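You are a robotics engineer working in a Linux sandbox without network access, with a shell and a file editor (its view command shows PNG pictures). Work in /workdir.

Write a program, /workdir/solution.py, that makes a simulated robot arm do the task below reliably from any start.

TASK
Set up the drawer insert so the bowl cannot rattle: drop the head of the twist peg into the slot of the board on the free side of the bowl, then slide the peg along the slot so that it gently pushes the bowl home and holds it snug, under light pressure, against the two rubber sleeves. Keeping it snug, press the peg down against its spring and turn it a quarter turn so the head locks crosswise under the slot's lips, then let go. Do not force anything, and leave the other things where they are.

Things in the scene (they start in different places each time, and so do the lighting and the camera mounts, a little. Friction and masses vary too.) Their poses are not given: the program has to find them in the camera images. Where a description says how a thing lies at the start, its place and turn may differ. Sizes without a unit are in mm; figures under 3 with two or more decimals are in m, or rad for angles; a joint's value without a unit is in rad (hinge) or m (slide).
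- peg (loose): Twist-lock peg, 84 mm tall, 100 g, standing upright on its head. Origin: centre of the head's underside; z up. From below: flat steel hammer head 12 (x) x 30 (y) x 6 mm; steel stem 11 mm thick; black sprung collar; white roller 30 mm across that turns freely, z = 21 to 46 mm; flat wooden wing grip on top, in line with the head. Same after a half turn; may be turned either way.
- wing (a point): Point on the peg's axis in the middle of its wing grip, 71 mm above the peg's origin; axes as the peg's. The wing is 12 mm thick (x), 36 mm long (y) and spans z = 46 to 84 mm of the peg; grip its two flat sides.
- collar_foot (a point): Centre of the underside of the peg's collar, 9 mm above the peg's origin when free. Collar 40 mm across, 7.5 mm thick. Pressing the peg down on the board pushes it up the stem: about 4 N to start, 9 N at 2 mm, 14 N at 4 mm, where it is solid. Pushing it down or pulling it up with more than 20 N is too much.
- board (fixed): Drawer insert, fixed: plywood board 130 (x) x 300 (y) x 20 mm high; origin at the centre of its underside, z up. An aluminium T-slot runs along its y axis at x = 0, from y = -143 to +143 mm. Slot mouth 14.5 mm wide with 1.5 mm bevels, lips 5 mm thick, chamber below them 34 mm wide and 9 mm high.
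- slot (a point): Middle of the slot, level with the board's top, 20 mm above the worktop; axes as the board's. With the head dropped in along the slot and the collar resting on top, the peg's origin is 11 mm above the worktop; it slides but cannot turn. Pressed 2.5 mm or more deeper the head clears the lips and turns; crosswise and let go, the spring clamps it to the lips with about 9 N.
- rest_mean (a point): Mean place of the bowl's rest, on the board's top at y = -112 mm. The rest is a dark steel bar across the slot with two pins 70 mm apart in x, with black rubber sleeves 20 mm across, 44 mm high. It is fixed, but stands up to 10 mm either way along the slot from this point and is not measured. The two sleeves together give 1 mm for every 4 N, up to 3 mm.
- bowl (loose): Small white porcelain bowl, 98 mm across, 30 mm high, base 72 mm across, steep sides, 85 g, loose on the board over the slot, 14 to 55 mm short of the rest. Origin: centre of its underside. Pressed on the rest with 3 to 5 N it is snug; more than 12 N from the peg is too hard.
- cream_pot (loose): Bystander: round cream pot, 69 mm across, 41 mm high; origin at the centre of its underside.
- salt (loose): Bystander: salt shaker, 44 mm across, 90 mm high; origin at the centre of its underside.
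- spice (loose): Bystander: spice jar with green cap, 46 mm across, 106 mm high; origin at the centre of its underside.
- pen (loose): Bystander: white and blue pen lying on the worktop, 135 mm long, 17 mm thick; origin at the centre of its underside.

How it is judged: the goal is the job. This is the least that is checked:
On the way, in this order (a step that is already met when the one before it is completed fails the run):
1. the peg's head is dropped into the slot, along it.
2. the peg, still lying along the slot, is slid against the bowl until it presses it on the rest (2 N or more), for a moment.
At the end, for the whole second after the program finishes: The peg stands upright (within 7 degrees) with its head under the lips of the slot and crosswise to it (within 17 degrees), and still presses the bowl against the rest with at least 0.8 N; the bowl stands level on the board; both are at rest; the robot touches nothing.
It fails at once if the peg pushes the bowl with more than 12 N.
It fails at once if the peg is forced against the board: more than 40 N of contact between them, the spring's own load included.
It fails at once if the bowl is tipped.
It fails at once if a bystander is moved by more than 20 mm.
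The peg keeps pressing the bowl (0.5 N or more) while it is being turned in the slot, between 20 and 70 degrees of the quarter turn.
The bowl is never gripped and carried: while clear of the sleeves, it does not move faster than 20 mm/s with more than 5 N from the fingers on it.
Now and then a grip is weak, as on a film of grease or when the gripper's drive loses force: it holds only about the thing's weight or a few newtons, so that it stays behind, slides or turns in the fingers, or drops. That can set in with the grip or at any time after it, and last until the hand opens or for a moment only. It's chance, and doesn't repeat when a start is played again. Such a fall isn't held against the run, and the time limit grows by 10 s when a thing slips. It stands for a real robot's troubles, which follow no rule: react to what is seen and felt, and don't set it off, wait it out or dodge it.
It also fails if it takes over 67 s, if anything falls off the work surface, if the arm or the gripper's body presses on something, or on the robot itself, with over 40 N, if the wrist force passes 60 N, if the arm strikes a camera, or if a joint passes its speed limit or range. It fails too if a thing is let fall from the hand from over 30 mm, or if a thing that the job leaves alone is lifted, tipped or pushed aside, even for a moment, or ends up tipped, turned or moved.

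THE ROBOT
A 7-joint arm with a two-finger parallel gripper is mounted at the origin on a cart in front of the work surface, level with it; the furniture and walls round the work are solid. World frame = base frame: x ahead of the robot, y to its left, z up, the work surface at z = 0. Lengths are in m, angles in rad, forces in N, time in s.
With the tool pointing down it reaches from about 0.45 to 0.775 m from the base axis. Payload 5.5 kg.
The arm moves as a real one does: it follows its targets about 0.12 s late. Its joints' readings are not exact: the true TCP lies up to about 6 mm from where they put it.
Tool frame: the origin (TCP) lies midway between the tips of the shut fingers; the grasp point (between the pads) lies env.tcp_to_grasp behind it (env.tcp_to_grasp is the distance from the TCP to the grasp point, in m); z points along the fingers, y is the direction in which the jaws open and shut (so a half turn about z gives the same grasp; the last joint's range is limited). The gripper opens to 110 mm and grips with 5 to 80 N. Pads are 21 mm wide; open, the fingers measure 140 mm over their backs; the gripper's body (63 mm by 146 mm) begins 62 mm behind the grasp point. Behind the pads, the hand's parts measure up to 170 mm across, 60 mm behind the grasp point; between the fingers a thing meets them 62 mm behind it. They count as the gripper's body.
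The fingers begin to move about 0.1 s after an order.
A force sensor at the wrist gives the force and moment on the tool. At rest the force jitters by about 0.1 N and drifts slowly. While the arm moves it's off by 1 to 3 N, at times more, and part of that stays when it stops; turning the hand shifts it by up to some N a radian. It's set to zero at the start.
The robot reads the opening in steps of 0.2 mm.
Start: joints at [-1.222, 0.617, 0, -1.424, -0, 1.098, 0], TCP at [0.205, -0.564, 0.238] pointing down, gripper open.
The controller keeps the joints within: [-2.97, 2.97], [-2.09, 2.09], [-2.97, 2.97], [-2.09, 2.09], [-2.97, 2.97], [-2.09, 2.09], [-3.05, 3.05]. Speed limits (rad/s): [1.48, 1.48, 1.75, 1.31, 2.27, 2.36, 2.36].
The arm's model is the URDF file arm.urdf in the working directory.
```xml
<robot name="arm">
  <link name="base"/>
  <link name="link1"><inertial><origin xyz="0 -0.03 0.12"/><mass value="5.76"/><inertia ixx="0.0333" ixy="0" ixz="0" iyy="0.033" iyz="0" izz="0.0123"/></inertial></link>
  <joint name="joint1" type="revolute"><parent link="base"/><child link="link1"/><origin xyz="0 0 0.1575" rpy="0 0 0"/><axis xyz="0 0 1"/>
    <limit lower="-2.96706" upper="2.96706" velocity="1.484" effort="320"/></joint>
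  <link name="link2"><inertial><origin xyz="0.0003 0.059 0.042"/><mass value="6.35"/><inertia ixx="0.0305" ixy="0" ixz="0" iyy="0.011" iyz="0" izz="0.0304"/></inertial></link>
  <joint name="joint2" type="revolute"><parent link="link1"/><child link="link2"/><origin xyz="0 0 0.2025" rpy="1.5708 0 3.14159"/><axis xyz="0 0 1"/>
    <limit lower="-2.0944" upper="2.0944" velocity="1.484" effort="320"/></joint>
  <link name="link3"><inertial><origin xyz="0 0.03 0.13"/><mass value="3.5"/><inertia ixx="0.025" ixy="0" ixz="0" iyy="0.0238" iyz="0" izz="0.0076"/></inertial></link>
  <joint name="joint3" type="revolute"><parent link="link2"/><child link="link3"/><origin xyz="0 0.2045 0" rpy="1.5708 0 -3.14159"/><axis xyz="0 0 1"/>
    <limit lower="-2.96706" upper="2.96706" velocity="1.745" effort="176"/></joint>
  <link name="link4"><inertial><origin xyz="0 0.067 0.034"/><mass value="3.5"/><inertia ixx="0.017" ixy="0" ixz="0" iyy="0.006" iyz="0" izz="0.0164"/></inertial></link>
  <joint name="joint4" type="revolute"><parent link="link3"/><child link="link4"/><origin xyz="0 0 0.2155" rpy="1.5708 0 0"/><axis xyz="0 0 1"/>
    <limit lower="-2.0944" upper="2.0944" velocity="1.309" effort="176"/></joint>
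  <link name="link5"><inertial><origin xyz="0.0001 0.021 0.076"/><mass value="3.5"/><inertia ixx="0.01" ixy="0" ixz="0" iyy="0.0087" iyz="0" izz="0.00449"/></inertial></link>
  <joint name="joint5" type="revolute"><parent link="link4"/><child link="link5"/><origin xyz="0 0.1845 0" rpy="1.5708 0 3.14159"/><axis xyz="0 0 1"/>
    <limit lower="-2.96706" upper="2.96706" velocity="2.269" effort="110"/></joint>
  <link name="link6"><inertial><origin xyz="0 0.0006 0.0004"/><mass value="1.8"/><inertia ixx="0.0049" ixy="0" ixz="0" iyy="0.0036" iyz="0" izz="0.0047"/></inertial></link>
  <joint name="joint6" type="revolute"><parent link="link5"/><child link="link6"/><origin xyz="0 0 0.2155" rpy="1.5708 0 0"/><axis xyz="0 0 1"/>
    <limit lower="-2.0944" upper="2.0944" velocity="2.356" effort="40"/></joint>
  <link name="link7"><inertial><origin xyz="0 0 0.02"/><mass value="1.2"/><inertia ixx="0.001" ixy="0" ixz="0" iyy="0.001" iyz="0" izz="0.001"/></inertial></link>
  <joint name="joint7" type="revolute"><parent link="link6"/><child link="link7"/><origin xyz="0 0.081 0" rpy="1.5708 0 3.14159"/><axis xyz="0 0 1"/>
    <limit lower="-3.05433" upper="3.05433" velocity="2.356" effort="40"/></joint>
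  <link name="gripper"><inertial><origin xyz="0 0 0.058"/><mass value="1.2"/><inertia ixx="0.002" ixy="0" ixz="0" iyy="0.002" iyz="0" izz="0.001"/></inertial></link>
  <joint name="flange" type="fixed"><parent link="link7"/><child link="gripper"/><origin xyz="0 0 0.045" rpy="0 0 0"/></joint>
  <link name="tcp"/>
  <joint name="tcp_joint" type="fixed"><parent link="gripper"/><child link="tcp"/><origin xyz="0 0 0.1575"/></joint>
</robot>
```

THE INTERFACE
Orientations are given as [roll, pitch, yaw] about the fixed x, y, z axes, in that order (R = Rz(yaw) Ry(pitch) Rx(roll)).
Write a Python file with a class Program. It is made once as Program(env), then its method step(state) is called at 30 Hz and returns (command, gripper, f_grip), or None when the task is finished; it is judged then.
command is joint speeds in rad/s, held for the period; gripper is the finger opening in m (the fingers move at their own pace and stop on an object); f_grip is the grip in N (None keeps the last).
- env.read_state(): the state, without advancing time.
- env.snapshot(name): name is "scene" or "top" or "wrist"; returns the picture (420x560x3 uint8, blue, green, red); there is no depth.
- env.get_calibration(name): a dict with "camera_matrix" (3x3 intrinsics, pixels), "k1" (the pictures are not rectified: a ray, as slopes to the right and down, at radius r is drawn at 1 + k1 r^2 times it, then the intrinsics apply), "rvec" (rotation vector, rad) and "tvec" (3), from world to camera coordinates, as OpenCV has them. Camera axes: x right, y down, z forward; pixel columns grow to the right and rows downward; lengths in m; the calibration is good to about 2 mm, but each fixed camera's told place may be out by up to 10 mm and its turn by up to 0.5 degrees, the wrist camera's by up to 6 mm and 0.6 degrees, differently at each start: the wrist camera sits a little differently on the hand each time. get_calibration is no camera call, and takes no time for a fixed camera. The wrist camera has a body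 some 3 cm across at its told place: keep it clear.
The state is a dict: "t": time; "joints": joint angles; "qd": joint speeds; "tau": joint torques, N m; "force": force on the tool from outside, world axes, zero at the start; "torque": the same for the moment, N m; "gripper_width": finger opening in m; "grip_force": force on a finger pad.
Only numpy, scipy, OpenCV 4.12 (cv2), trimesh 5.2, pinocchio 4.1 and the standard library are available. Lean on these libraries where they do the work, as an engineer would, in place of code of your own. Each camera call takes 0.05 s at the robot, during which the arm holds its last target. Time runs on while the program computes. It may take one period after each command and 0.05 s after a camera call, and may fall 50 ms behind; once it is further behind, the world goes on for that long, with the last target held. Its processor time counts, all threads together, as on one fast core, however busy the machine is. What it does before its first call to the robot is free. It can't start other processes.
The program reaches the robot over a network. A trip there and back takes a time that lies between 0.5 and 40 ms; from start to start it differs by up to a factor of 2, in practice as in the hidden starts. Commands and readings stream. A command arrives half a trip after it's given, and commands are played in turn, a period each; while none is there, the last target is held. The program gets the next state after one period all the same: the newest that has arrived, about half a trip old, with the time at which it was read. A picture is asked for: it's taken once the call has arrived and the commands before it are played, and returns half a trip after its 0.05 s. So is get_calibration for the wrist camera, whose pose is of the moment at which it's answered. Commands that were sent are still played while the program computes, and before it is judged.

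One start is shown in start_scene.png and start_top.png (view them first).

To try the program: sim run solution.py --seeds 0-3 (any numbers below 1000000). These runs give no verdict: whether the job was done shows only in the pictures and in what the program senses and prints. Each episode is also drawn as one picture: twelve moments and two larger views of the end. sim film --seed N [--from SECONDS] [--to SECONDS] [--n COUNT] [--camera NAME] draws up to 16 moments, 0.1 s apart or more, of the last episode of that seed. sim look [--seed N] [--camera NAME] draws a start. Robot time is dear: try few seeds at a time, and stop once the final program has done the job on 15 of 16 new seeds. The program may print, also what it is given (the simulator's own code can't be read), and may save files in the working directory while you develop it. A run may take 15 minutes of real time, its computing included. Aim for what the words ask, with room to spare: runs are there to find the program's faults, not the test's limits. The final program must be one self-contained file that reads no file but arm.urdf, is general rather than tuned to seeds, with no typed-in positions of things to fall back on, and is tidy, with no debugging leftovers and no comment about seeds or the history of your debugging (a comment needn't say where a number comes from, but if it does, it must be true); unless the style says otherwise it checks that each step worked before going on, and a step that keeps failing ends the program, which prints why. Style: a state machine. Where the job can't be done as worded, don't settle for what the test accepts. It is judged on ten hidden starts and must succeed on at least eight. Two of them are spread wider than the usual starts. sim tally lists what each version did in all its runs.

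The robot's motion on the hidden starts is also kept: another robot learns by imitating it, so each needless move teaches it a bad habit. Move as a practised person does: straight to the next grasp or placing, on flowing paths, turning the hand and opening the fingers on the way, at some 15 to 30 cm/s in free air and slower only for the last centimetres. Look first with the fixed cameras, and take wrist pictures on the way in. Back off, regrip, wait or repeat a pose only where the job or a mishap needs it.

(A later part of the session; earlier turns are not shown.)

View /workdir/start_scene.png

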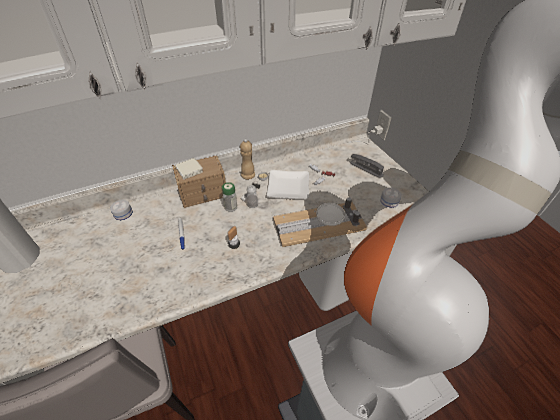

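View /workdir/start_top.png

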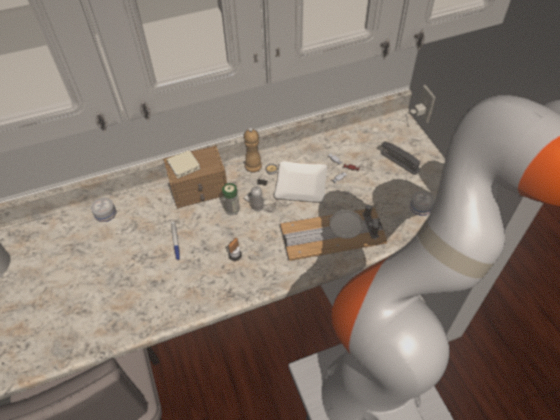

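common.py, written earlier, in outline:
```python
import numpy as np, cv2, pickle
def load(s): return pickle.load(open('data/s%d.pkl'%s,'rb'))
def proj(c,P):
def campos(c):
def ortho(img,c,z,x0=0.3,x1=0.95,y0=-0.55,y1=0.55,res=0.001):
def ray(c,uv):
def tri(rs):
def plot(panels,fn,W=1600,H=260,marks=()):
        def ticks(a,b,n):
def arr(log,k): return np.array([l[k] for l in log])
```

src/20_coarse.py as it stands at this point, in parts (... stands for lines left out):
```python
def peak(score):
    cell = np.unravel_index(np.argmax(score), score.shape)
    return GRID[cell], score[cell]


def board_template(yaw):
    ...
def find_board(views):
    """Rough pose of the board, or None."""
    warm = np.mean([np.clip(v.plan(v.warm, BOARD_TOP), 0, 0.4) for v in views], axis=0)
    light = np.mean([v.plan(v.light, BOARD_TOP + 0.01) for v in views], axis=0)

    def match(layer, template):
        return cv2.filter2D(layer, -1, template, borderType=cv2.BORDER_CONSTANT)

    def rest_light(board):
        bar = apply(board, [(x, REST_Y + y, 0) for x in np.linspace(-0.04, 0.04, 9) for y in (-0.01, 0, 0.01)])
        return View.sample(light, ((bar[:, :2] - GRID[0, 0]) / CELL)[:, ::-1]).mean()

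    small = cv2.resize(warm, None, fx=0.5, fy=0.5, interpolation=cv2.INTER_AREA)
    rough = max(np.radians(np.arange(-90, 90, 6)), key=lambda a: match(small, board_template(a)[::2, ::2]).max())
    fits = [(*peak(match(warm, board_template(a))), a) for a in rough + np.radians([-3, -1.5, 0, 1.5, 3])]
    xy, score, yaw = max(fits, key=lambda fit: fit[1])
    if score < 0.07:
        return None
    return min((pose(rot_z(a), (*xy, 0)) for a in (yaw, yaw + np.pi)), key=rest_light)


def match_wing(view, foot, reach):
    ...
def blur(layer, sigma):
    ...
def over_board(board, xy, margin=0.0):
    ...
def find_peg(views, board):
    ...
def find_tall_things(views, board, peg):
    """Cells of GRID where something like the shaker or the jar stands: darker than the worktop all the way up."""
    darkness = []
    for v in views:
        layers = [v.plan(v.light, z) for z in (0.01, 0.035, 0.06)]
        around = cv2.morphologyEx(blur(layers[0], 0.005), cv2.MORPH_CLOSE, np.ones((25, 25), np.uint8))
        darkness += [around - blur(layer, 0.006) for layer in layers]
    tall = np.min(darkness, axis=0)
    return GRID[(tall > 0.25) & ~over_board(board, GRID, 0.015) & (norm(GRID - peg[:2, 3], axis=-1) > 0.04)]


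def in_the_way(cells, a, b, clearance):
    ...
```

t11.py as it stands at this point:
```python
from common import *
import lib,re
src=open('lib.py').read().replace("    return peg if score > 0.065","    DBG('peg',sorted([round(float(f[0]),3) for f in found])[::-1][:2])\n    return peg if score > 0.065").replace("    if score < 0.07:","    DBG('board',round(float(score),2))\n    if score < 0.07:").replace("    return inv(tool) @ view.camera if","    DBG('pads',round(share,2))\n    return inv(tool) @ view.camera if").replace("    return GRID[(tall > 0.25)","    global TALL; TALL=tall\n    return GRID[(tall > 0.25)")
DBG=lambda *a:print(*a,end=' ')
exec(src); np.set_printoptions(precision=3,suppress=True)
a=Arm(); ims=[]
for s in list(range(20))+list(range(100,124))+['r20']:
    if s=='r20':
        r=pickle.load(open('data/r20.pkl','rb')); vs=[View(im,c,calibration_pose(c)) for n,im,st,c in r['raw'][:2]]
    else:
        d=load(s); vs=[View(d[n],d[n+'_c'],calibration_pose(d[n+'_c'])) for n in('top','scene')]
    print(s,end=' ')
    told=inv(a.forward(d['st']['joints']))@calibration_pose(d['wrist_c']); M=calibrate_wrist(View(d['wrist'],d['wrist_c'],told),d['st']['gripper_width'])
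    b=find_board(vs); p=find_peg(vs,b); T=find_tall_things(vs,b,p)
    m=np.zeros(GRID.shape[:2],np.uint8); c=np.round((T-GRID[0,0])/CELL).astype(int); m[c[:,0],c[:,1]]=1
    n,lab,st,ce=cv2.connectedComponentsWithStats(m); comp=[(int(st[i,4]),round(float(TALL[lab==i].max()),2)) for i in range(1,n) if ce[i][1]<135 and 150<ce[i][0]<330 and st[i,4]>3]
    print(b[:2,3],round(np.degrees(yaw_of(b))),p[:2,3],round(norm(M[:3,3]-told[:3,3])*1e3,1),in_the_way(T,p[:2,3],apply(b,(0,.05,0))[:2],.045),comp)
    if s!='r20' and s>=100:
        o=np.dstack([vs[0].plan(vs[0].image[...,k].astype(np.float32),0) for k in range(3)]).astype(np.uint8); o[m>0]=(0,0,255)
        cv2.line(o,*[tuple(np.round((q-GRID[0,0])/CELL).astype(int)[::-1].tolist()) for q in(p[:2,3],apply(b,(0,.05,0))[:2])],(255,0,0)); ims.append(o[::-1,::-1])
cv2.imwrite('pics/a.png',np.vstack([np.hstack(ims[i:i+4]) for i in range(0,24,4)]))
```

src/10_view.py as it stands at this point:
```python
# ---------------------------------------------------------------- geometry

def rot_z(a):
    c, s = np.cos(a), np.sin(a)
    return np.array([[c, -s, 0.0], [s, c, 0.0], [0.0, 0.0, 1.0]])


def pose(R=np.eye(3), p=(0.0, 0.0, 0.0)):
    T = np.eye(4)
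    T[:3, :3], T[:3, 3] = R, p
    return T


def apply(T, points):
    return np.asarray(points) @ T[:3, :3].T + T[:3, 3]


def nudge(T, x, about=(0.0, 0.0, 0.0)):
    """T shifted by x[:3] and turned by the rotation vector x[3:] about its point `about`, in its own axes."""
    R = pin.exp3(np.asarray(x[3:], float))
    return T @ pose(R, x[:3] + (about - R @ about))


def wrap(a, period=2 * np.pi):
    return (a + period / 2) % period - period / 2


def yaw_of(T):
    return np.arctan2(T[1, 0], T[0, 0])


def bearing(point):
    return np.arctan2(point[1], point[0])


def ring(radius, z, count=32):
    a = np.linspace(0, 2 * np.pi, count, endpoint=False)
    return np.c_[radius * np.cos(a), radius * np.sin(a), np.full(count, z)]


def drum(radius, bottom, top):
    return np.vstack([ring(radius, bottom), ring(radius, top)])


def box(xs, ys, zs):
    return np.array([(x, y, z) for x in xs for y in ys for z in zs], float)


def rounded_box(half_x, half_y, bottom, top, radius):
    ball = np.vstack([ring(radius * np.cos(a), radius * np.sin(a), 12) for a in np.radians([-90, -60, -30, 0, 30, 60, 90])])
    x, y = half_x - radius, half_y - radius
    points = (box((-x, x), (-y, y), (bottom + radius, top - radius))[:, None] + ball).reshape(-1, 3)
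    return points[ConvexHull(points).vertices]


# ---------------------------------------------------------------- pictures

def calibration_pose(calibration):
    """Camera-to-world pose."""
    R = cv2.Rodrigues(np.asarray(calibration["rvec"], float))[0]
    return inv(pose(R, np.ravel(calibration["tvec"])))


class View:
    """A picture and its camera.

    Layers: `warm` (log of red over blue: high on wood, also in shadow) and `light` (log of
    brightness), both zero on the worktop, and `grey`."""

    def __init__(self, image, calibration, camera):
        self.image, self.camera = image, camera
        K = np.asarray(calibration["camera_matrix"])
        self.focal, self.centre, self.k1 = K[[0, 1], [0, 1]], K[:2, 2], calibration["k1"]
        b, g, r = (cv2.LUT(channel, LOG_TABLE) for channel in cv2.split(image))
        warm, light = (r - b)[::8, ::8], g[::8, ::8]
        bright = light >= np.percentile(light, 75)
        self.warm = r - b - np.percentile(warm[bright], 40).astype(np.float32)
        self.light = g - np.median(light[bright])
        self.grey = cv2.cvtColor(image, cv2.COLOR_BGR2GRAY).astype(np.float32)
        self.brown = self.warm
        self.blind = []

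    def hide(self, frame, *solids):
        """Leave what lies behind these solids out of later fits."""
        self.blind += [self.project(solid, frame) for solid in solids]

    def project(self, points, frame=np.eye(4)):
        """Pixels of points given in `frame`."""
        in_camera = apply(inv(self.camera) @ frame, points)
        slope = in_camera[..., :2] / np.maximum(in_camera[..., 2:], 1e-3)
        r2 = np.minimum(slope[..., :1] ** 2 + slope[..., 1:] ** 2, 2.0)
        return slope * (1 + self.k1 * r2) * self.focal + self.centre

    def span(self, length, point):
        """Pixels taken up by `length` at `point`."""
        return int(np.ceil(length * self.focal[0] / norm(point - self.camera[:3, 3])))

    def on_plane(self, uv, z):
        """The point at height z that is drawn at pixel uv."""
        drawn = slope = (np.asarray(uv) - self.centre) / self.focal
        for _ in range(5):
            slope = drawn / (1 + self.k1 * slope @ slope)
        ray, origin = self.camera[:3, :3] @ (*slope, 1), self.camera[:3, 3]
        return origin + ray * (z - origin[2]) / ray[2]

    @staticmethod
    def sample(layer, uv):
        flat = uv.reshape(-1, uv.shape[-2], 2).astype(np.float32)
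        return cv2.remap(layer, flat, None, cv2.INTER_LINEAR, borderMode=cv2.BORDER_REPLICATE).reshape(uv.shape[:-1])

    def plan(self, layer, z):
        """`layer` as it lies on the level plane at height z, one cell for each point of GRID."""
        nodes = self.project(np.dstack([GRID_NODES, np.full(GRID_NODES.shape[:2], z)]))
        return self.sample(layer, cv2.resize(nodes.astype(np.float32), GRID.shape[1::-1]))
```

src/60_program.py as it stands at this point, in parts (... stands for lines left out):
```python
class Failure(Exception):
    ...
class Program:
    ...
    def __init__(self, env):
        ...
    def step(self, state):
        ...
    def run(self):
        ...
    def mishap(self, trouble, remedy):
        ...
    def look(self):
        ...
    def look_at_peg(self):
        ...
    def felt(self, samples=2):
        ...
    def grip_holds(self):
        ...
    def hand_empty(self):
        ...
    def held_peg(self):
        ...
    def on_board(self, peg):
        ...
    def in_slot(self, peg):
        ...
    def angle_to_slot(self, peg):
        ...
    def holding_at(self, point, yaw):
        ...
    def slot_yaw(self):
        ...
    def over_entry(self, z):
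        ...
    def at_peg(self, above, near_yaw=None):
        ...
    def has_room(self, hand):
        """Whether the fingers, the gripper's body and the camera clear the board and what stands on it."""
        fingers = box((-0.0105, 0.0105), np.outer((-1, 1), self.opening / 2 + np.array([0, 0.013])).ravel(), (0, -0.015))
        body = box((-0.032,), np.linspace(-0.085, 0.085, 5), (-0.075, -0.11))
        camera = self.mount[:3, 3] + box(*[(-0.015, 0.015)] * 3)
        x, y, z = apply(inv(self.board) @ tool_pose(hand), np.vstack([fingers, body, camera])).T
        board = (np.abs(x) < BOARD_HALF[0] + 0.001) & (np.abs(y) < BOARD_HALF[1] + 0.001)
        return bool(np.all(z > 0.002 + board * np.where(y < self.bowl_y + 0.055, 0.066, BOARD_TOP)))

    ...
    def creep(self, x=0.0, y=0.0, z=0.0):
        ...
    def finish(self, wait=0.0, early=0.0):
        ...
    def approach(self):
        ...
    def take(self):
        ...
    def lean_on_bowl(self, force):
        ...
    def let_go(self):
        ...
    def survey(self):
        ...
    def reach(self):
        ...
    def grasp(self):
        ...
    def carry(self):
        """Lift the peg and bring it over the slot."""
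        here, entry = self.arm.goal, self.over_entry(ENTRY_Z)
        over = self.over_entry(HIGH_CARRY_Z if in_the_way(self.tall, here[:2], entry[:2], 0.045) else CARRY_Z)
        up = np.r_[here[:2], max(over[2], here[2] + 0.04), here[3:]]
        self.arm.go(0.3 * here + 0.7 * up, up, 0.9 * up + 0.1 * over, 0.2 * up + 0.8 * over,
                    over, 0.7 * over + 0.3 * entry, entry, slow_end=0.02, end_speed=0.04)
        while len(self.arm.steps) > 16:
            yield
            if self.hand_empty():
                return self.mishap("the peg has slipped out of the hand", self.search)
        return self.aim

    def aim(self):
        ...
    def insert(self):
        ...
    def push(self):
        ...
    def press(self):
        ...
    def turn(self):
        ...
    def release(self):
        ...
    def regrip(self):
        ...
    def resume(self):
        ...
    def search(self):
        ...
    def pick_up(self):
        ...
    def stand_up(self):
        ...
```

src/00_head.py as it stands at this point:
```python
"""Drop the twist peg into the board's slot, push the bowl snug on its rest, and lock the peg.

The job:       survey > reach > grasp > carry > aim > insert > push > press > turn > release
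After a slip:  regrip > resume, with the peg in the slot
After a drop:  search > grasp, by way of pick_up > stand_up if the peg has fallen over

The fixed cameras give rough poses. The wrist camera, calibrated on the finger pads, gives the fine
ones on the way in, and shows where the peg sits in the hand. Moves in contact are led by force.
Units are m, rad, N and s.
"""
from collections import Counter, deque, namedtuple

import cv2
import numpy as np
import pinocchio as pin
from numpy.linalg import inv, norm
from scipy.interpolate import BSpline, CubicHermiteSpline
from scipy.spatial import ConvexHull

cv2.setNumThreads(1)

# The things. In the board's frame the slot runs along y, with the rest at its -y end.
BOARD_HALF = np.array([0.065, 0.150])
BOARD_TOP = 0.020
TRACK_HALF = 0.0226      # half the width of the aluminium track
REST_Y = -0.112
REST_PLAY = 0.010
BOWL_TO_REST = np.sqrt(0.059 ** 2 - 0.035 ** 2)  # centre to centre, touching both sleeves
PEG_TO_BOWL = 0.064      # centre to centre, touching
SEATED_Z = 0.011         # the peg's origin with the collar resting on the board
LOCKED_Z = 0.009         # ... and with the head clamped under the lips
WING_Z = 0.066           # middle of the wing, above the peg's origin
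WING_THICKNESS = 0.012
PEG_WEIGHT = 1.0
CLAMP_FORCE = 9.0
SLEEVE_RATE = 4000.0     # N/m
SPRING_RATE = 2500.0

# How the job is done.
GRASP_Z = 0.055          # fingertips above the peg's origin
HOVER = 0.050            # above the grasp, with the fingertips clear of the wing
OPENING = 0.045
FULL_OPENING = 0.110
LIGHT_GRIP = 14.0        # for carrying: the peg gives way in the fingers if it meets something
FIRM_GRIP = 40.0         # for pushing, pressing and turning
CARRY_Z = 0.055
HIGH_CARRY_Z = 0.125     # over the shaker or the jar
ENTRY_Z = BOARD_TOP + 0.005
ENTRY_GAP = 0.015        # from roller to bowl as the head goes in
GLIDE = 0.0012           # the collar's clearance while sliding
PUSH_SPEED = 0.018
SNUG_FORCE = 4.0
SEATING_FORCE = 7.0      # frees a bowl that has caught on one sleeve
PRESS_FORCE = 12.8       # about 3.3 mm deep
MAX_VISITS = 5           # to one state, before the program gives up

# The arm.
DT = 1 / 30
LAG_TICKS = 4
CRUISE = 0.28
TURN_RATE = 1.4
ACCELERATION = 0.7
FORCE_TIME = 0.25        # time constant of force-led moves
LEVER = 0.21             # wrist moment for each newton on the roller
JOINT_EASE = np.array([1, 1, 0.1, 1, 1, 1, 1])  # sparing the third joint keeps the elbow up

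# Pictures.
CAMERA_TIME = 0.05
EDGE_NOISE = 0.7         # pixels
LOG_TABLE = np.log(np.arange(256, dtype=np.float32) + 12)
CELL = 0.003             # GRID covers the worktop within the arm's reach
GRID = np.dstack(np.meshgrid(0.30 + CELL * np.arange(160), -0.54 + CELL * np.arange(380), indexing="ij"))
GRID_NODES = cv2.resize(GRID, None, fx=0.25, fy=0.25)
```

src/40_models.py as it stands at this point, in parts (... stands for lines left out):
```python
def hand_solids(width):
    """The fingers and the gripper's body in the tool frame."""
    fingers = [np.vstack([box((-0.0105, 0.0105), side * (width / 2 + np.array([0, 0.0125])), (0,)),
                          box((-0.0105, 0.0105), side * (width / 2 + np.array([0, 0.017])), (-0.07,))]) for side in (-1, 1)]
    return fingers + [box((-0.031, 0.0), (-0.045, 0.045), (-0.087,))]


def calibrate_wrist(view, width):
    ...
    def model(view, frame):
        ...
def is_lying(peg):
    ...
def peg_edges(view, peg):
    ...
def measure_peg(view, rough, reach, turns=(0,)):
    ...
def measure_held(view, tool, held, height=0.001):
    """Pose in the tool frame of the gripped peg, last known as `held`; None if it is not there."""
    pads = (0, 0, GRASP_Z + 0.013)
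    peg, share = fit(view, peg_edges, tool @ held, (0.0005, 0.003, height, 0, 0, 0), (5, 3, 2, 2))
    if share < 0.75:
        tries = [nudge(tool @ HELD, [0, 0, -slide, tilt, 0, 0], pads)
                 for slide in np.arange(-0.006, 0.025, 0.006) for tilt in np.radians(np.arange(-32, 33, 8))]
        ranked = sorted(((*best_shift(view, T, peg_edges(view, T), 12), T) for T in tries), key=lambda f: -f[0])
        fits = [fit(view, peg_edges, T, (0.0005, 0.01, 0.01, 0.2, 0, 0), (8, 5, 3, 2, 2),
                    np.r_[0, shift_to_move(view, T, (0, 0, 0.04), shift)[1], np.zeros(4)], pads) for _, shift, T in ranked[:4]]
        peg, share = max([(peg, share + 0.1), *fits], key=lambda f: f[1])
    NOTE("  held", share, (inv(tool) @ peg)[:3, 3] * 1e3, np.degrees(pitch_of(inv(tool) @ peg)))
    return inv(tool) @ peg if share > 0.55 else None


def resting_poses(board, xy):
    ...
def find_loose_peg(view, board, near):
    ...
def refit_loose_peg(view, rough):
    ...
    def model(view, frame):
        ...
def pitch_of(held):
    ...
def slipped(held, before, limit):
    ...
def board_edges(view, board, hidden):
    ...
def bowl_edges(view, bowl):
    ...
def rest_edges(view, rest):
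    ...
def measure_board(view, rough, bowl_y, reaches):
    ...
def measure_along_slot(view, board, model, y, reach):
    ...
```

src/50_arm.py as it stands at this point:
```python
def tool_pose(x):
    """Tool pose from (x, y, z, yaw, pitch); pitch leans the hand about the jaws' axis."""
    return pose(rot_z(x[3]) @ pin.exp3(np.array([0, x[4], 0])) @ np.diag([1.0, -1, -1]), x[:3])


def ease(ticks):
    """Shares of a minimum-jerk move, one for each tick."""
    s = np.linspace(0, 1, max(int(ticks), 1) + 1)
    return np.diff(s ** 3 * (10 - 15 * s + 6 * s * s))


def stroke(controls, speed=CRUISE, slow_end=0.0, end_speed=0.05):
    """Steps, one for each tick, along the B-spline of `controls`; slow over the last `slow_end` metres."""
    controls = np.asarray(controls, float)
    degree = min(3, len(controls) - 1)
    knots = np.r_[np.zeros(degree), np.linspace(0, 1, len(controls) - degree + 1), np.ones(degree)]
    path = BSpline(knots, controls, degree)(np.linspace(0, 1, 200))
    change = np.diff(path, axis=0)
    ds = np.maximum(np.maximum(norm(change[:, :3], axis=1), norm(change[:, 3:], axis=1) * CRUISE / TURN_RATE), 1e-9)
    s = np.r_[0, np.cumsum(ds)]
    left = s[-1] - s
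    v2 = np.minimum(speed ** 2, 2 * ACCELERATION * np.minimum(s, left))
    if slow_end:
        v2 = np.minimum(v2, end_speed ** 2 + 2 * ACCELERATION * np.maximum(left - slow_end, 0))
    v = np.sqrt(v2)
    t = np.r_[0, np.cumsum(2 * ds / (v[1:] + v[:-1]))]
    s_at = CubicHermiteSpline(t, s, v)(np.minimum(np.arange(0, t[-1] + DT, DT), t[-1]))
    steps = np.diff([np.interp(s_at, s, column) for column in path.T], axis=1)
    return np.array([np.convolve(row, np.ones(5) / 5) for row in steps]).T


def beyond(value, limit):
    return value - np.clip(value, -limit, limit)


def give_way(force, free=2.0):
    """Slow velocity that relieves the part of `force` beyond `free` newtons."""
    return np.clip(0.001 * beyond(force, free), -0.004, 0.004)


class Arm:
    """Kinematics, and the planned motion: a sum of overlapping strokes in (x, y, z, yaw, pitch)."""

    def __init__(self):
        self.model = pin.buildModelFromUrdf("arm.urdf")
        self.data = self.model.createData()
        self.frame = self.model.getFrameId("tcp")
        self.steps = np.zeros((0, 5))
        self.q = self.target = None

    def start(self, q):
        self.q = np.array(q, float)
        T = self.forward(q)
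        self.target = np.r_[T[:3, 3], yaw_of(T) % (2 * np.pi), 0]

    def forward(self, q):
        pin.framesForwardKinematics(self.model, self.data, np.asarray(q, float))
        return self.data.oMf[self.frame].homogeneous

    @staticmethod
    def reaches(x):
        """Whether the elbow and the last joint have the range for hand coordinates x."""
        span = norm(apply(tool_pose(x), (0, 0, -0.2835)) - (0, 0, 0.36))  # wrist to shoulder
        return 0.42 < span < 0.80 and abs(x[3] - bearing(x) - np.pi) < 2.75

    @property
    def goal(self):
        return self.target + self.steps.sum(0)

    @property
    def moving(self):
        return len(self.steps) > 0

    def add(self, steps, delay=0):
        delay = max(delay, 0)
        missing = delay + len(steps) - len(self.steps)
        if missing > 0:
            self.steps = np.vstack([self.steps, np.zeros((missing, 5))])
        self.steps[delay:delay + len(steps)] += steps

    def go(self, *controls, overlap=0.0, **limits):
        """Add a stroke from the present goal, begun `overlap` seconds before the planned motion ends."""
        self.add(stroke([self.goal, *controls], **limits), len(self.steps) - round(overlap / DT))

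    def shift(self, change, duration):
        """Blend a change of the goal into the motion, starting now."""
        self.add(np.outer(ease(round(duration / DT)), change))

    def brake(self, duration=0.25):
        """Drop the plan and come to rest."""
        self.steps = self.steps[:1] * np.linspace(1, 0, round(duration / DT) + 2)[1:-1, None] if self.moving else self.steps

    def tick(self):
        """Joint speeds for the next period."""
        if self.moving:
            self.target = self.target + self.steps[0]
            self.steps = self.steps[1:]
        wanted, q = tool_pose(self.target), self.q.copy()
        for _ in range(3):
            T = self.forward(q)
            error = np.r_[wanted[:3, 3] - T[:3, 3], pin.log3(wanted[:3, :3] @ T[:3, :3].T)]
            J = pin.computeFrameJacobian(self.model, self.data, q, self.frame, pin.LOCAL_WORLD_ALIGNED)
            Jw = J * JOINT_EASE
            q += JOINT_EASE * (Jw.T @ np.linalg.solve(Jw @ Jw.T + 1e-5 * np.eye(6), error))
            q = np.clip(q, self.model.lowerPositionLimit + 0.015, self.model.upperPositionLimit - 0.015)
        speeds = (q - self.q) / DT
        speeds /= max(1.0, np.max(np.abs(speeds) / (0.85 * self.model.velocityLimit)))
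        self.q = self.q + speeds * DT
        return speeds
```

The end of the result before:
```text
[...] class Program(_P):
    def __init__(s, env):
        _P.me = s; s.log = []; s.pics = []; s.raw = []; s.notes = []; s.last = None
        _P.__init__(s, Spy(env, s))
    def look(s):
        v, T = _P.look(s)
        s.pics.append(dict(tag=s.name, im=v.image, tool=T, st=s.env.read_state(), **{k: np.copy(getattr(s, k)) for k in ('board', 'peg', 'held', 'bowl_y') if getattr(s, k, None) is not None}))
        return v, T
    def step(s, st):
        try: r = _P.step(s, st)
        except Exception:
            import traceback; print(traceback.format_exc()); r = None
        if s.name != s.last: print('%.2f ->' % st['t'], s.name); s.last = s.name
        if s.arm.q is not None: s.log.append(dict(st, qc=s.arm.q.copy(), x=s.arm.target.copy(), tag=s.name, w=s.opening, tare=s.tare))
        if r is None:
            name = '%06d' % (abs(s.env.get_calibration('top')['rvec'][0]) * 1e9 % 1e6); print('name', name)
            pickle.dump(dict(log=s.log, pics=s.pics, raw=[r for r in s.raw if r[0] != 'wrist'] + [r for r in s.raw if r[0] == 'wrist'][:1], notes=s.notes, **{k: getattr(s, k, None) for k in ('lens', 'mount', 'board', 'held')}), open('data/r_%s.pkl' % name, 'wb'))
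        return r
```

```bash
cd /workdir && python - <<'E'
import re
def sub(f,a,b):
    s=open(f).read(); assert s.count(a)==1,(f,a,s.count(a)); open(f,'w').write(s.replace(a,b))
sub('src/20_coarse.py','''    tall = np.min(darkness, axis=0)
    return GRID[(tall > 0.25) & ~over_board(board, GRID, 0.015) & (norm(GRID - peg[:2, 3], axis=-1) > 0.04)]
''','''    tall = (np.min(darkness, axis=0) > 0.25) & ~over_board(board, GRID, 0.015) & (norm(GRID - peg[:2, 3], axis=-1) > 0.04)
    _, patches = cv2.connectedComponents(tall.astype(np.uint8))
    return GRID[tall & (np.bincount(patches.ravel())[patches] >= 36)]  # smaller patches are shadows
''')
sub('src/20_coarse.py','''def peak(score):
''','''def peak(score):
    """The point of GRID with the highest score, and that score."""
''')
sub('src/20_coarse.py','''    """Rough pose of the board, or None."""''','''    """Rough pose of the board (its -y end is the one with the dark rest), or None."""''')
sub('src/20_coarse.py','score > 0.065','score > 0.06')
sub('src/10_view.py','''    Layers: `warm` (log of red over blue: high on wood, also in shadow) and `light` (log of
    brightness), both zero on the worktop, and `grey`."""''','''    Layers: `warm` (log of red over blue: high on wood, also in shadow) and `light` (log of
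    brightness), both zero on the worktop; `grey`; and `brown`, the one that sets off the peg's wing."""''')
E
cat t11.py | head -60; python - <<'E'
import numpy as np
# inner reach: wrist-to-shoulder span at carry height
for d in (0.38,0.40,0.41,0.42,0.45):
    for z in (0.055+0.055,0.025+0.055,0.055):
        print(d,z,round(np.hypot(d,z+0.2835-0.36),3))
print(np.sqrt(.42**2+.4**2+2*.42*.4*np.cos(2.079)))
E
```

```text
from common import *
import lib,re
src=open('lib.py').read().replace("    return peg if score > 0.065","    DBG('peg',sorted([round(float(f[0]),3) for f in found])[::-1][:2])\n    return peg if score > 0.065").replace("    if score < 0.07:","    DBG('board',round(float(score),2))\n    if score < 0.07:").replace("    return inv(tool) @ view.camera if","    DBG('pads',round(share,2))\n    return inv(tool) @ view.camera if").replace("    return GRID[(tall > 0.25)","    global TALL; TALL=tall\n    return GRID[(tall > 0.25)")
DBG=lambda *a:print(*a,end=' ')
exec(src); np.set_printoptions(precision=3,suppress=True)
a=Arm(); ims=[]
for s in list(range(20))+list(range(100,124))+['r20']:
    if s=='r20':
        r=pickle.load(open('data/r20.pkl','rb')); vs=[View(im,c,calibration_pose(c)) for n,im,st,c in r['raw'][:2]]
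    else:
        d=load(s); vs=[View(d[n],d[n+'_c'],calibration_pose(d[n+'_c'])) for n in('top','scene')]
    print(s,end=' ')
    told=inv(a.forward(d['st']['joints']))@calibration_pose(d['wrist_c']); M=calibrate_wrist(View(d['wrist'],d['wrist_c'],told),d['st']['gripper_width'])
    b=find_board(vs); p=find_peg(vs,b); T=find_tall_things(vs,b,p)
    m=np.zeros(GRID.shape[:2],np.uint8); c=np.round((T-GRID[0,0])/CELL).astype(int); m[c[:,0],c[:,1]]=1
    n,lab,st,ce=cv2.connectedComponentsWithStats(m); comp=[(int(st[i,4]),round(float(TALL[lab==i].max()),2)) for i in range(1,n) if ce[i][1]<135 and 150<ce[i][0]<330 and st[i,4]>3]
    print(b[:2,3],round(np.degrees(yaw_of(b))),p[:2,3],round(norm(M[:3,3]-told[:3,3])*1e3,1),in_the_way(T,p[:2,3],apply(b,(0,.05,0))[:2],.045),comp)
    if s!='r20' and s>=100:
        o=np.dstack([vs[0].plan(vs[0].image[...,k].astype(np.float32),0) for k in range(3)]).astype(np.uint8); o[m>0]=(0,0,255)
        cv2.line(o,*[tuple(np.round((q-GRID[0,0])/CELL).astype(int)[::-1].tolist()) for q in(p[:2,3],apply(b,(0,.05,0))[:2])],(255,0,0)); ims.append(o[::-1,::-1])
cv2.imwrite('pics/a.png',np.vstack([np.hstack(ims[i:i+4]) for i in range(0,24,4)]))
0.38 0.11 0.381
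0.38 0.08 0.38
0.38 0.055 0.381
0.4 0.11 0.401
0.4 0.08 0.4
0.4 0.055 0.401
0.41 0.11 0.411
0.41 0.08 0.41
0.41 0.055 0.411
0.42 0.11 0.421
0.42 0.08 0.42
0.42 0.055 0.421
0.45 0.11 0.451
0.45 0.08 0.45
0.45 0.055 0.451
0.4158118181880605
```

```bash
cd /workdir && python - <<'E'
def sub(f,a,b):
    s=open(f).read(); assert s.count(a)==1,(f,a,s.count(a)); open(f,'w').write(s.replace(a,b))
sub('src/60_program.py','''        over = self.over_entry(HIGH_CARRY_Z if in_the_way(self.tall, here[:2], entry[:2], 0.045) else CARRY_Z)
        up = np.r_[here[:2], max(over[2], here[2] + 0.04), here[3:]]
        self.arm.go(0.3 * here + 0.7 * up, up, 0.9 * up + 0.1 * over, 0.2 * up + 0.8 * over,
                    over, 0.7 * over + 0.3 * entry, entry, slow_end=0.02, end_speed=0.04)
''','''        via = (here[:2] + entry[:2]) / 2
        via *= max(1, NEAREST / norm(via))
        blocked = in_the_way(self.tall, here[:2], via, 0.045) or in_the_way(self.tall, entry[:2], via, 0.045)
        over = self.over_entry(HIGH_CARRY_Z if blocked else CARRY_Z)
        up = np.r_[here[:2], max(over[2], here[2] + 0.04), here[3:]]
        self.arm.go(0.3 * here + 0.7 * up, up, np.r_[via, (up + over)[2:] / 2],
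                    over, 0.7 * over + 0.3 * entry, entry, slow_end=0.02, end_speed=0.04)
''')
sub('src/00_head.py','''CRUISE = 0.28
''','''NEAREST = 0.45           # to the base's axis, with the tool pointing down
CRUISE = 0.28
''')
E
cat src/* > lib.py; cat > t12.py <<'E'
from common import *
exec(open('lib.py').read())
import matplotlib; matplotlib.use('Agg'); import matplotlib.pyplot as plt
fig,ax=plt.subplots(2,2,figsize=(13,8))
for (p,e) in [((.36,.30),(.44,-.1)),((.5,.35),(.48,.15)),((.40,.21),(.45,.05)),((.36,.41),(.45,-.15))]:
  for mode in (0,1):
    here=np.r_[p,0.055,2.5,0]; entry=np.r_[e,0.08,3.14,0]; over=np.r_[e,0.11,3.14,0]
    via=(here[:2]+entry[:2])/2; via*=max(1,.45/norm(via)); up=np.r_[here[:2],.11,here[3:]]
    c=[here,.3*here+.7*up,up,np.r_[via,(up+over)[2:]/2],over,.7*over+.3*entry,entry] if mode==0 else [here,.3*here+.7*up,up,.9*up+.1*over,np.r_[via,(up+over)[2:]/2],.1*up+.9*over,over,.7*over+.3*entry,entry]
    P=here+np.cumsum(stroke(c,slow_end=.02,end_speed=.04),0)
    ax[mode,0].plot(P[:,1],P[:,0],'.-'); ax[mode,1].plot(norm(P[:,:2]-p,axis=1),P[:,2]-.055,'.-'); print(mode,len(P),norm(P[:,:2],axis=1).min(), norm(P[-16,:2]-e),P[-16,2]-.08)
for m in(0,1): ax[m,0].set_aspect('equal'); ax[m,1].grid()
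plt.savefig('pics/a.png')
E
python t12.py
```

View /workdir/pics/a.png

```text
Traceback (most recent call last):
  File "/workdir/t12.py", line 3, in <module>
    import matplotlib; matplotlib.use('Agg'); import matplotlib.pyplot as plt
    ^^^^^^^^^^^^^^^^^
ModuleNotFoundError: No module named 'matplotlib'
```

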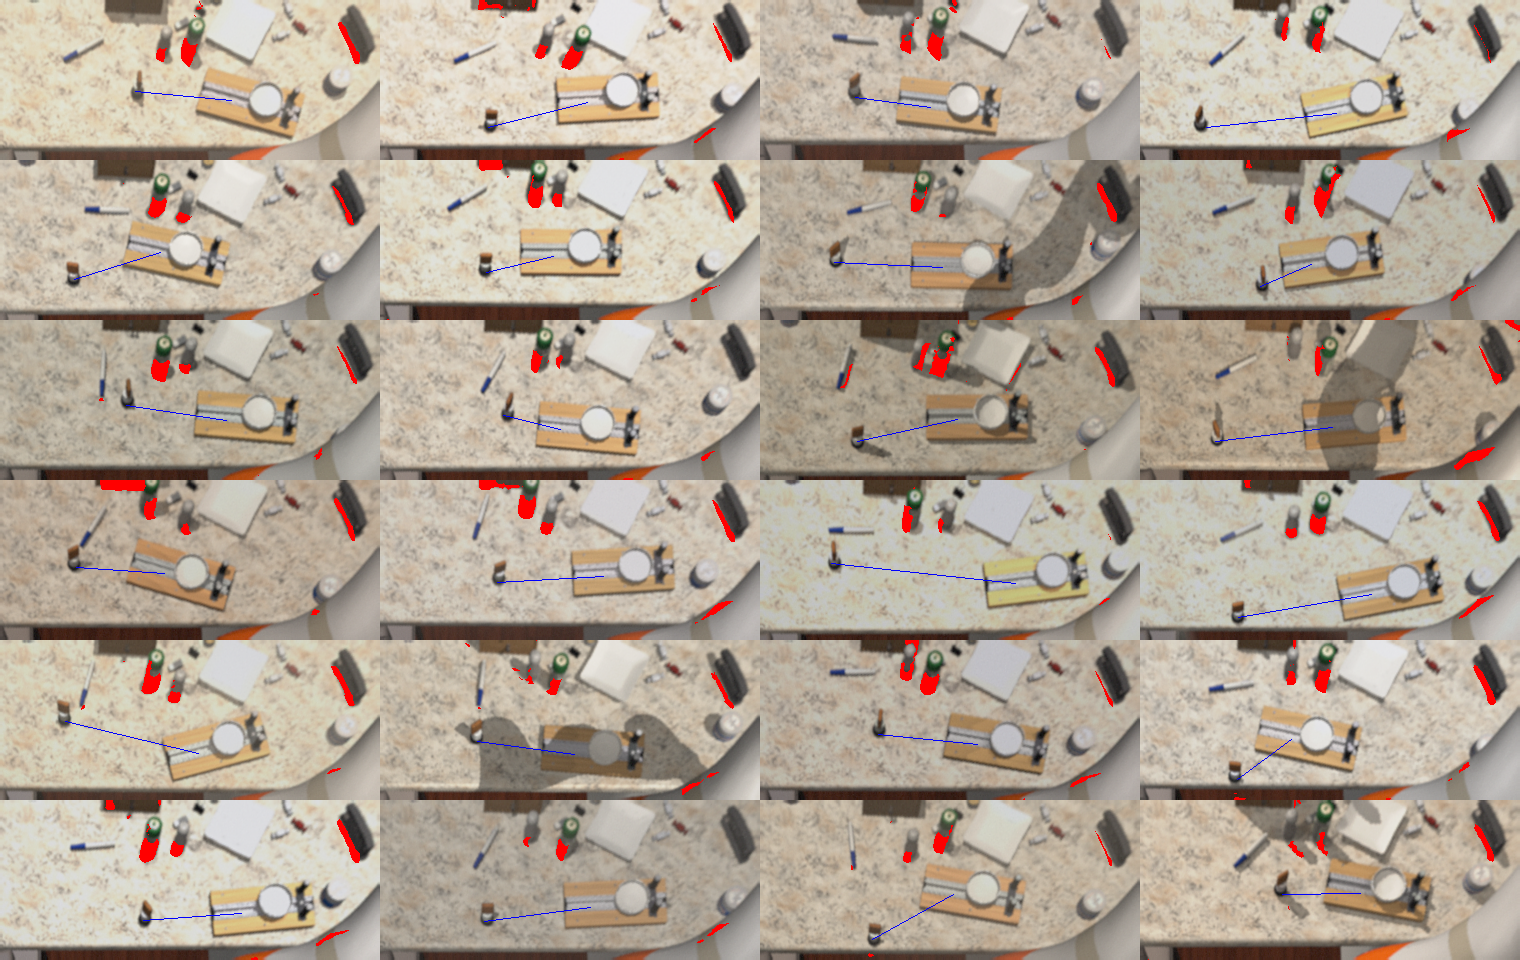

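```bash
cd /workdir && cat > t12.py <<'E'
from common import *
exec(open('lib.py').read())
np.set_printoptions(precision=1,suppress=True)
for (p,e) in [((.36,.30),(.44,-.1)),((.5,.35),(.48,.15)),((.40,.21),(.45,.08)),((.36,.41),(.45,-.15))]:
  for mode in (0,1,2):
    here=np.r_[p,0.055,2.5,0]; entry=np.r_[e,0.08,3.14,0]; over=np.r_[e,0.11,3.14,0]
    via=(here[:2]+entry[:2])/2; via*=max(1,.45/norm(via)); up=np.r_[here[:2],.11,here[3:]]; mid=np.r_[via,(up+over)[2:]/2]
    c=[[here,.3*here+.7*up,up,mid,over,.7*over+.3*entry,entry],[here,.3*here+.7*up,up,.8*up+.2*mid,mid,.3*mid+.7*over,over,.7*over+.3*entry,entry],[here,.3*here+.7*up,up,.9*up+.1*over,.2*up+.8*over,over,.7*over+.3*entry,entry]][mode]
    P=here+np.cumsum(stroke(c,slow_end=.02,end_speed=.04),0); d=norm(P[:,:2]-p,axis=1)
    print(mode,len(P),round(norm(P[:,:2],axis=1).min(),3), 'at aim',round(norm(P[-16,:2]-e)*1e3,1),round((P[-16,2]-.08)*1e3,1),'lift at 5,10,20,30',np.interp([.005,.01,.02,.03],d,P[:,2]-.055)*1e3,'acc',round(norm(np.diff(P[:,:3],2,axis=0),axis=1).max()*900,2))
E
python t12.py
```

```text
0 79 0.436 at aim 1.2 15.2 lift at 5,10,20,30 [34.3 40.3 46.6 49.5] acc 1.76
1 81 0.438 at aim 0.3 14.5 lift at 5,10,20,30 [42.2 47.5 52.6 54.3] acc 2.03
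2 80 0.412 at aim 0.4 15.0 lift at 5,10,20,30 [42.3 47.5 52.6 54.2] acc 2.03
0 57 0.503 at aim 0.6 15.5 lift at 5,10,20,30 [38.6 44.2 49.7 52.3] acc 1.85
1 59 0.503 at aim 0.1 14.2 lift at 5,10,20,30 [44.9 49.7 53.6 54.8] acc 2.1
2 58 0.503 at aim 0.2 15.5 lift at 5,10,20,30 [44.9 49.6 53.5 54.8] acc 2.1
0 51 0.449 at aim 0.4 15.1 lift at 5,10,20,30 [40.1 45.7 51.2 53.5] acc 1.94
1 52 0.449 at aim 0.1 15.0 lift at 5,10,20,30 [45.7 50.2 53.9 54.9] acc 2.13
2 52 0.449 at aim 0.1 14.9 lift at 5,10,20,30 [45.7 50.2 53.9 54.9] acc 2.13
0 95 0.435 at aim 1.8 15.7 lift at 5,10,20,30 [32.5 38.4 44.8 48. ] acc 1.69
1 97 0.437 at aim 0.5 15.1 lift at 5,10,20,30 [41.  46.4 51.8 53.8] acc 1.98
2 97 0.42 at aim 0.6 14.8 lift at 5,10,20,30 [40.9 46.4 51.7 53.7] acc 1.98
```

```bash
cd /workdir && cat > build.sh <<'E'
#!/bin/bash
cd /workdir; cat src/* > lib.py; grep -v '^\s*NOTE(' lib.py > solution.py; python -m py_compile solution.py && echo built
E
chmod +x build.sh; ./build.sh; grep -n "NOTE\|DBG\|seed\|pickle\|open(" solution.py; awk 'length>120{print FILENAME": "FNR": "length}' src/*; python - <<'E'
import ast,re,collections
s=open('/workdir/solution.py').read(); t=ast.parse(s)
names=collections.Counter(re.findall(r'[A-Za-z_]\w*',s))
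for n in t.body:
    if isinstance(n,ast.Assign):
        for x in n.targets:
            if isinstance(x,ast.Name) and names[x.id]<2: print('unused',x.id)
for f in ast.walk(t):
    if isinstance(f,(ast.FunctionDef,ast.ClassDef)):
        if names[f.name]<2: print('unused def',f.name)
    if isinstance(f,ast.FunctionDef):
        st={n.id for n in ast.walk(f) if isinstance(n,ast.Name) and isinstance(n.ctx,ast.Store)}|{a.arg for a in f.args.args}
        ld={n.id for n in ast.walk(f) if isinstance(n,ast.Name) and isinstance(n.ctx,ast.Load)}
        if st-ld-{'_','self'}: print(f.name,st-ld)
E
sim tally | tail -20; sim --help | head -30
```

```text
built
src/10_view.py: 50: 124
src/20_coarse.py: 97: 122
src/40_models.py: 8: 124
src/40_models.py: 59: 127
src/50_arm.py: 91: 124
src/60_program.py: 137: 121
src/60_program.py: 374: 122
src/60_program.py: 425: 136
unused def Program
versions 1-3: 49 runs
version 4, dev.py: 2 runs, on seeds 0-1; peak wrist force 12 N, highest fall 0 mm, largest shift of a thing to be left alone 0 mm
version 5, dev.py: 2 runs, on seeds 3-4; peak wrist force 4 N, highest fall 0 mm, largest shift of a thing to be left alone 0 mm
version 6, dev.py: 6 runs, on seeds 0-5; peak wrist force 13 N, highest fall 0 mm, largest shift of a thing to be left alone 0 mm
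version 7, dev.py: 3 runs, on seeds 6-8; peak wrist force 13 N, highest fall 0 mm, largest shift of a thing to be left alone 0 mm
version 8, dev.py: 4 runs, on seeds 9-12; peak wrist force 13 N, highest fall 36 mm, largest shift of a thing to be left alone 0 mm
version 9, dev.py: 2 runs, on seeds 9-10; peak wrist force 13 N, highest fall 37 mm, largest shift of a thing to be left alone 0 mm
version 10, dev.py: 5 runs, on seeds 13-17; peak wrist force 66 N, highest fall 29 mm, largest shift of a thing to be left alone 0 mm
version 11, dev.py: 1 runs, on seeds 15; peak wrist force 4 N, highest fall 29 mm, largest shift of a thing to be left alone 0 mm
version 12, dev.py: 2 runs, on seeds 13-14; peak wrist force 13 N, highest fall 0 mm, largest shift of a thing to be left alone 0 mm
version 13, dev.py: 3 runs, on seeds 6,13-14; peak wrist force 13 N, highest fall 0 mm, largest shift of a thing to be left alone 0 mm
version 14, dev.py: 2 runs, on seeds 13-14; peak wrist force 13 N, highest fall 0 mm, largest shift of a thing to be left alone 0 mm
version 15, dev.py: 4 runs, on seeds 18-21; peak wrist force 13 N, highest fall 0 mm, largest shift of a thing to be left alone 0 mm
The program as it stands hasn't run.
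usage: sim [-h] {run,look,film,tally} ...

positional arguments:
  {run,look,film,tally}

options:
  -h, --help            show this help message and exit
```

```bash
cd /workdir && python - <<'E'
def sub(f,a,b):
    s=open(f).read(); assert s.count(a)==1,(f,a,s.count(a)); open(f,'w').write(s.replace(a,b))
sub('src/10_view.py','''    ball = np.vstack([ring(radius * np.cos(a), radius * np.sin(a), 12) for a in np.radians([-90, -60, -30, 0, 30, 60, 90])])''','''    ball = np.vstack([ring(radius * np.cos(a), radius * np.sin(a), 12) for a in np.radians(np.arange(-90, 91, 30))])''')
sub('src/20_coarse.py','''    tall = (np.min(darkness, axis=0) > 0.25) & ~over_board(board, GRID, 0.015) & (norm(GRID - peg[:2, 3], axis=-1) > 0.04)
''','''    known = over_board(board, GRID, 0.015) | (norm(GRID - peg[:2, 3], axis=-1) < 0.04)
    tall = (np.min(darkness, axis=0) > 0.25) & ~known
''')
sub('src/40_models.py','''box((-0.0105, 0.0105), side * (width / 2 + np.array([0, 0.017])), (-0.07,))]) for side in (-1, 1)]''','''box((-0.0105, 0.0105), side * (width / 2 + np.array([0, 0.017])), (-0.07,))])
               for side in (-1, 1)]''')
sub('src/40_models.py','''np.zeros(4)], pads) for _, shift, T in ranked[:4]]''','''np.zeros(4)], pads)
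                for _, shift, T in ranked[:4]]''')
sub('src/50_arm.py','''        self.steps = self.steps[:1] * np.linspace(1, 0, round(duration / DT) + 2)[1:-1, None] if self.moving else self.steps
''','''        if self.moving:
            self.steps = self.steps[:1] * np.linspace(1, 0, round(duration / DT) + 2)[1:-1, None]
''')
sub('src/60_program.py','''        fingers = box((-0.0105, 0.0105), np.outer((-1, 1), self.opening / 2 + np.array([0, 0.013])).ravel(), (0, -0.015))
''','''        inner, outer = self.opening / 2, self.opening / 2 + 0.013
        fingers = box((-0.0105, 0.0105), (-outer, -inner, inner, outer), (0, -0.015))
''')
E
./build.sh; awk 'length>120{print FILENAME": "FNR": "length}' solution.py; sim run solution.py --seeds 200-203
```

```text
built
seed 200: ran (21.72 s, 0.13 s of it while the program computed)
  peaks (forces smoothed over 0.04 s; joint_speed as a share of its limit): {'wrist_N': 12.97, 'joint_speed': 0.68}
  printed:
    Done: the peg is locked with the bowl snug.
seed 201: ran (19.73 s, 0.12 s of it while the program computed)
  peaks (forces smoothed over 0.04 s; joint_speed as a share of its limit): {'wrist_N': 12.38, 'joint_speed': 0.68}
  printed:
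    Done: the peg is locked with the bowl snug.
seed 202: ran (27.97 s, 0.36 s of it while the program computed)
  peaks (forces smoothed over 0.04 s; joint_speed as a share of its limit): {'wrist_N': 13.26, 'joint_speed': 0.68}
  printed:
    15.3 s, push: the peg does not get the bowl snug; going on with regrip.
    Done: the peg is locked with the bowl snug.
seed 203: ran (19.84 s, 0.13 s of it while the program computed)
  peaks (forces smoothed over 0.04 s; joint_speed as a share of its limit): {'wrist_N': 12.21, 'joint_speed': 0.68}
  printed:
    Done: the peg is locked with the bowl snug.
seed 200 drawn, picture: /workdir/pics/film_89_200.png
seed 201 drawn, picture: /workdir/pics/film_89_201.png
seed 202 drawn, picture: /workdir/pics/film_89_202.png
seed 203 drawn, picture: /workdir/pics/film_89_203.png
4 run
```

View /workdir/pics/film_89_202.png

View /workdir/pics/film_89_200.png

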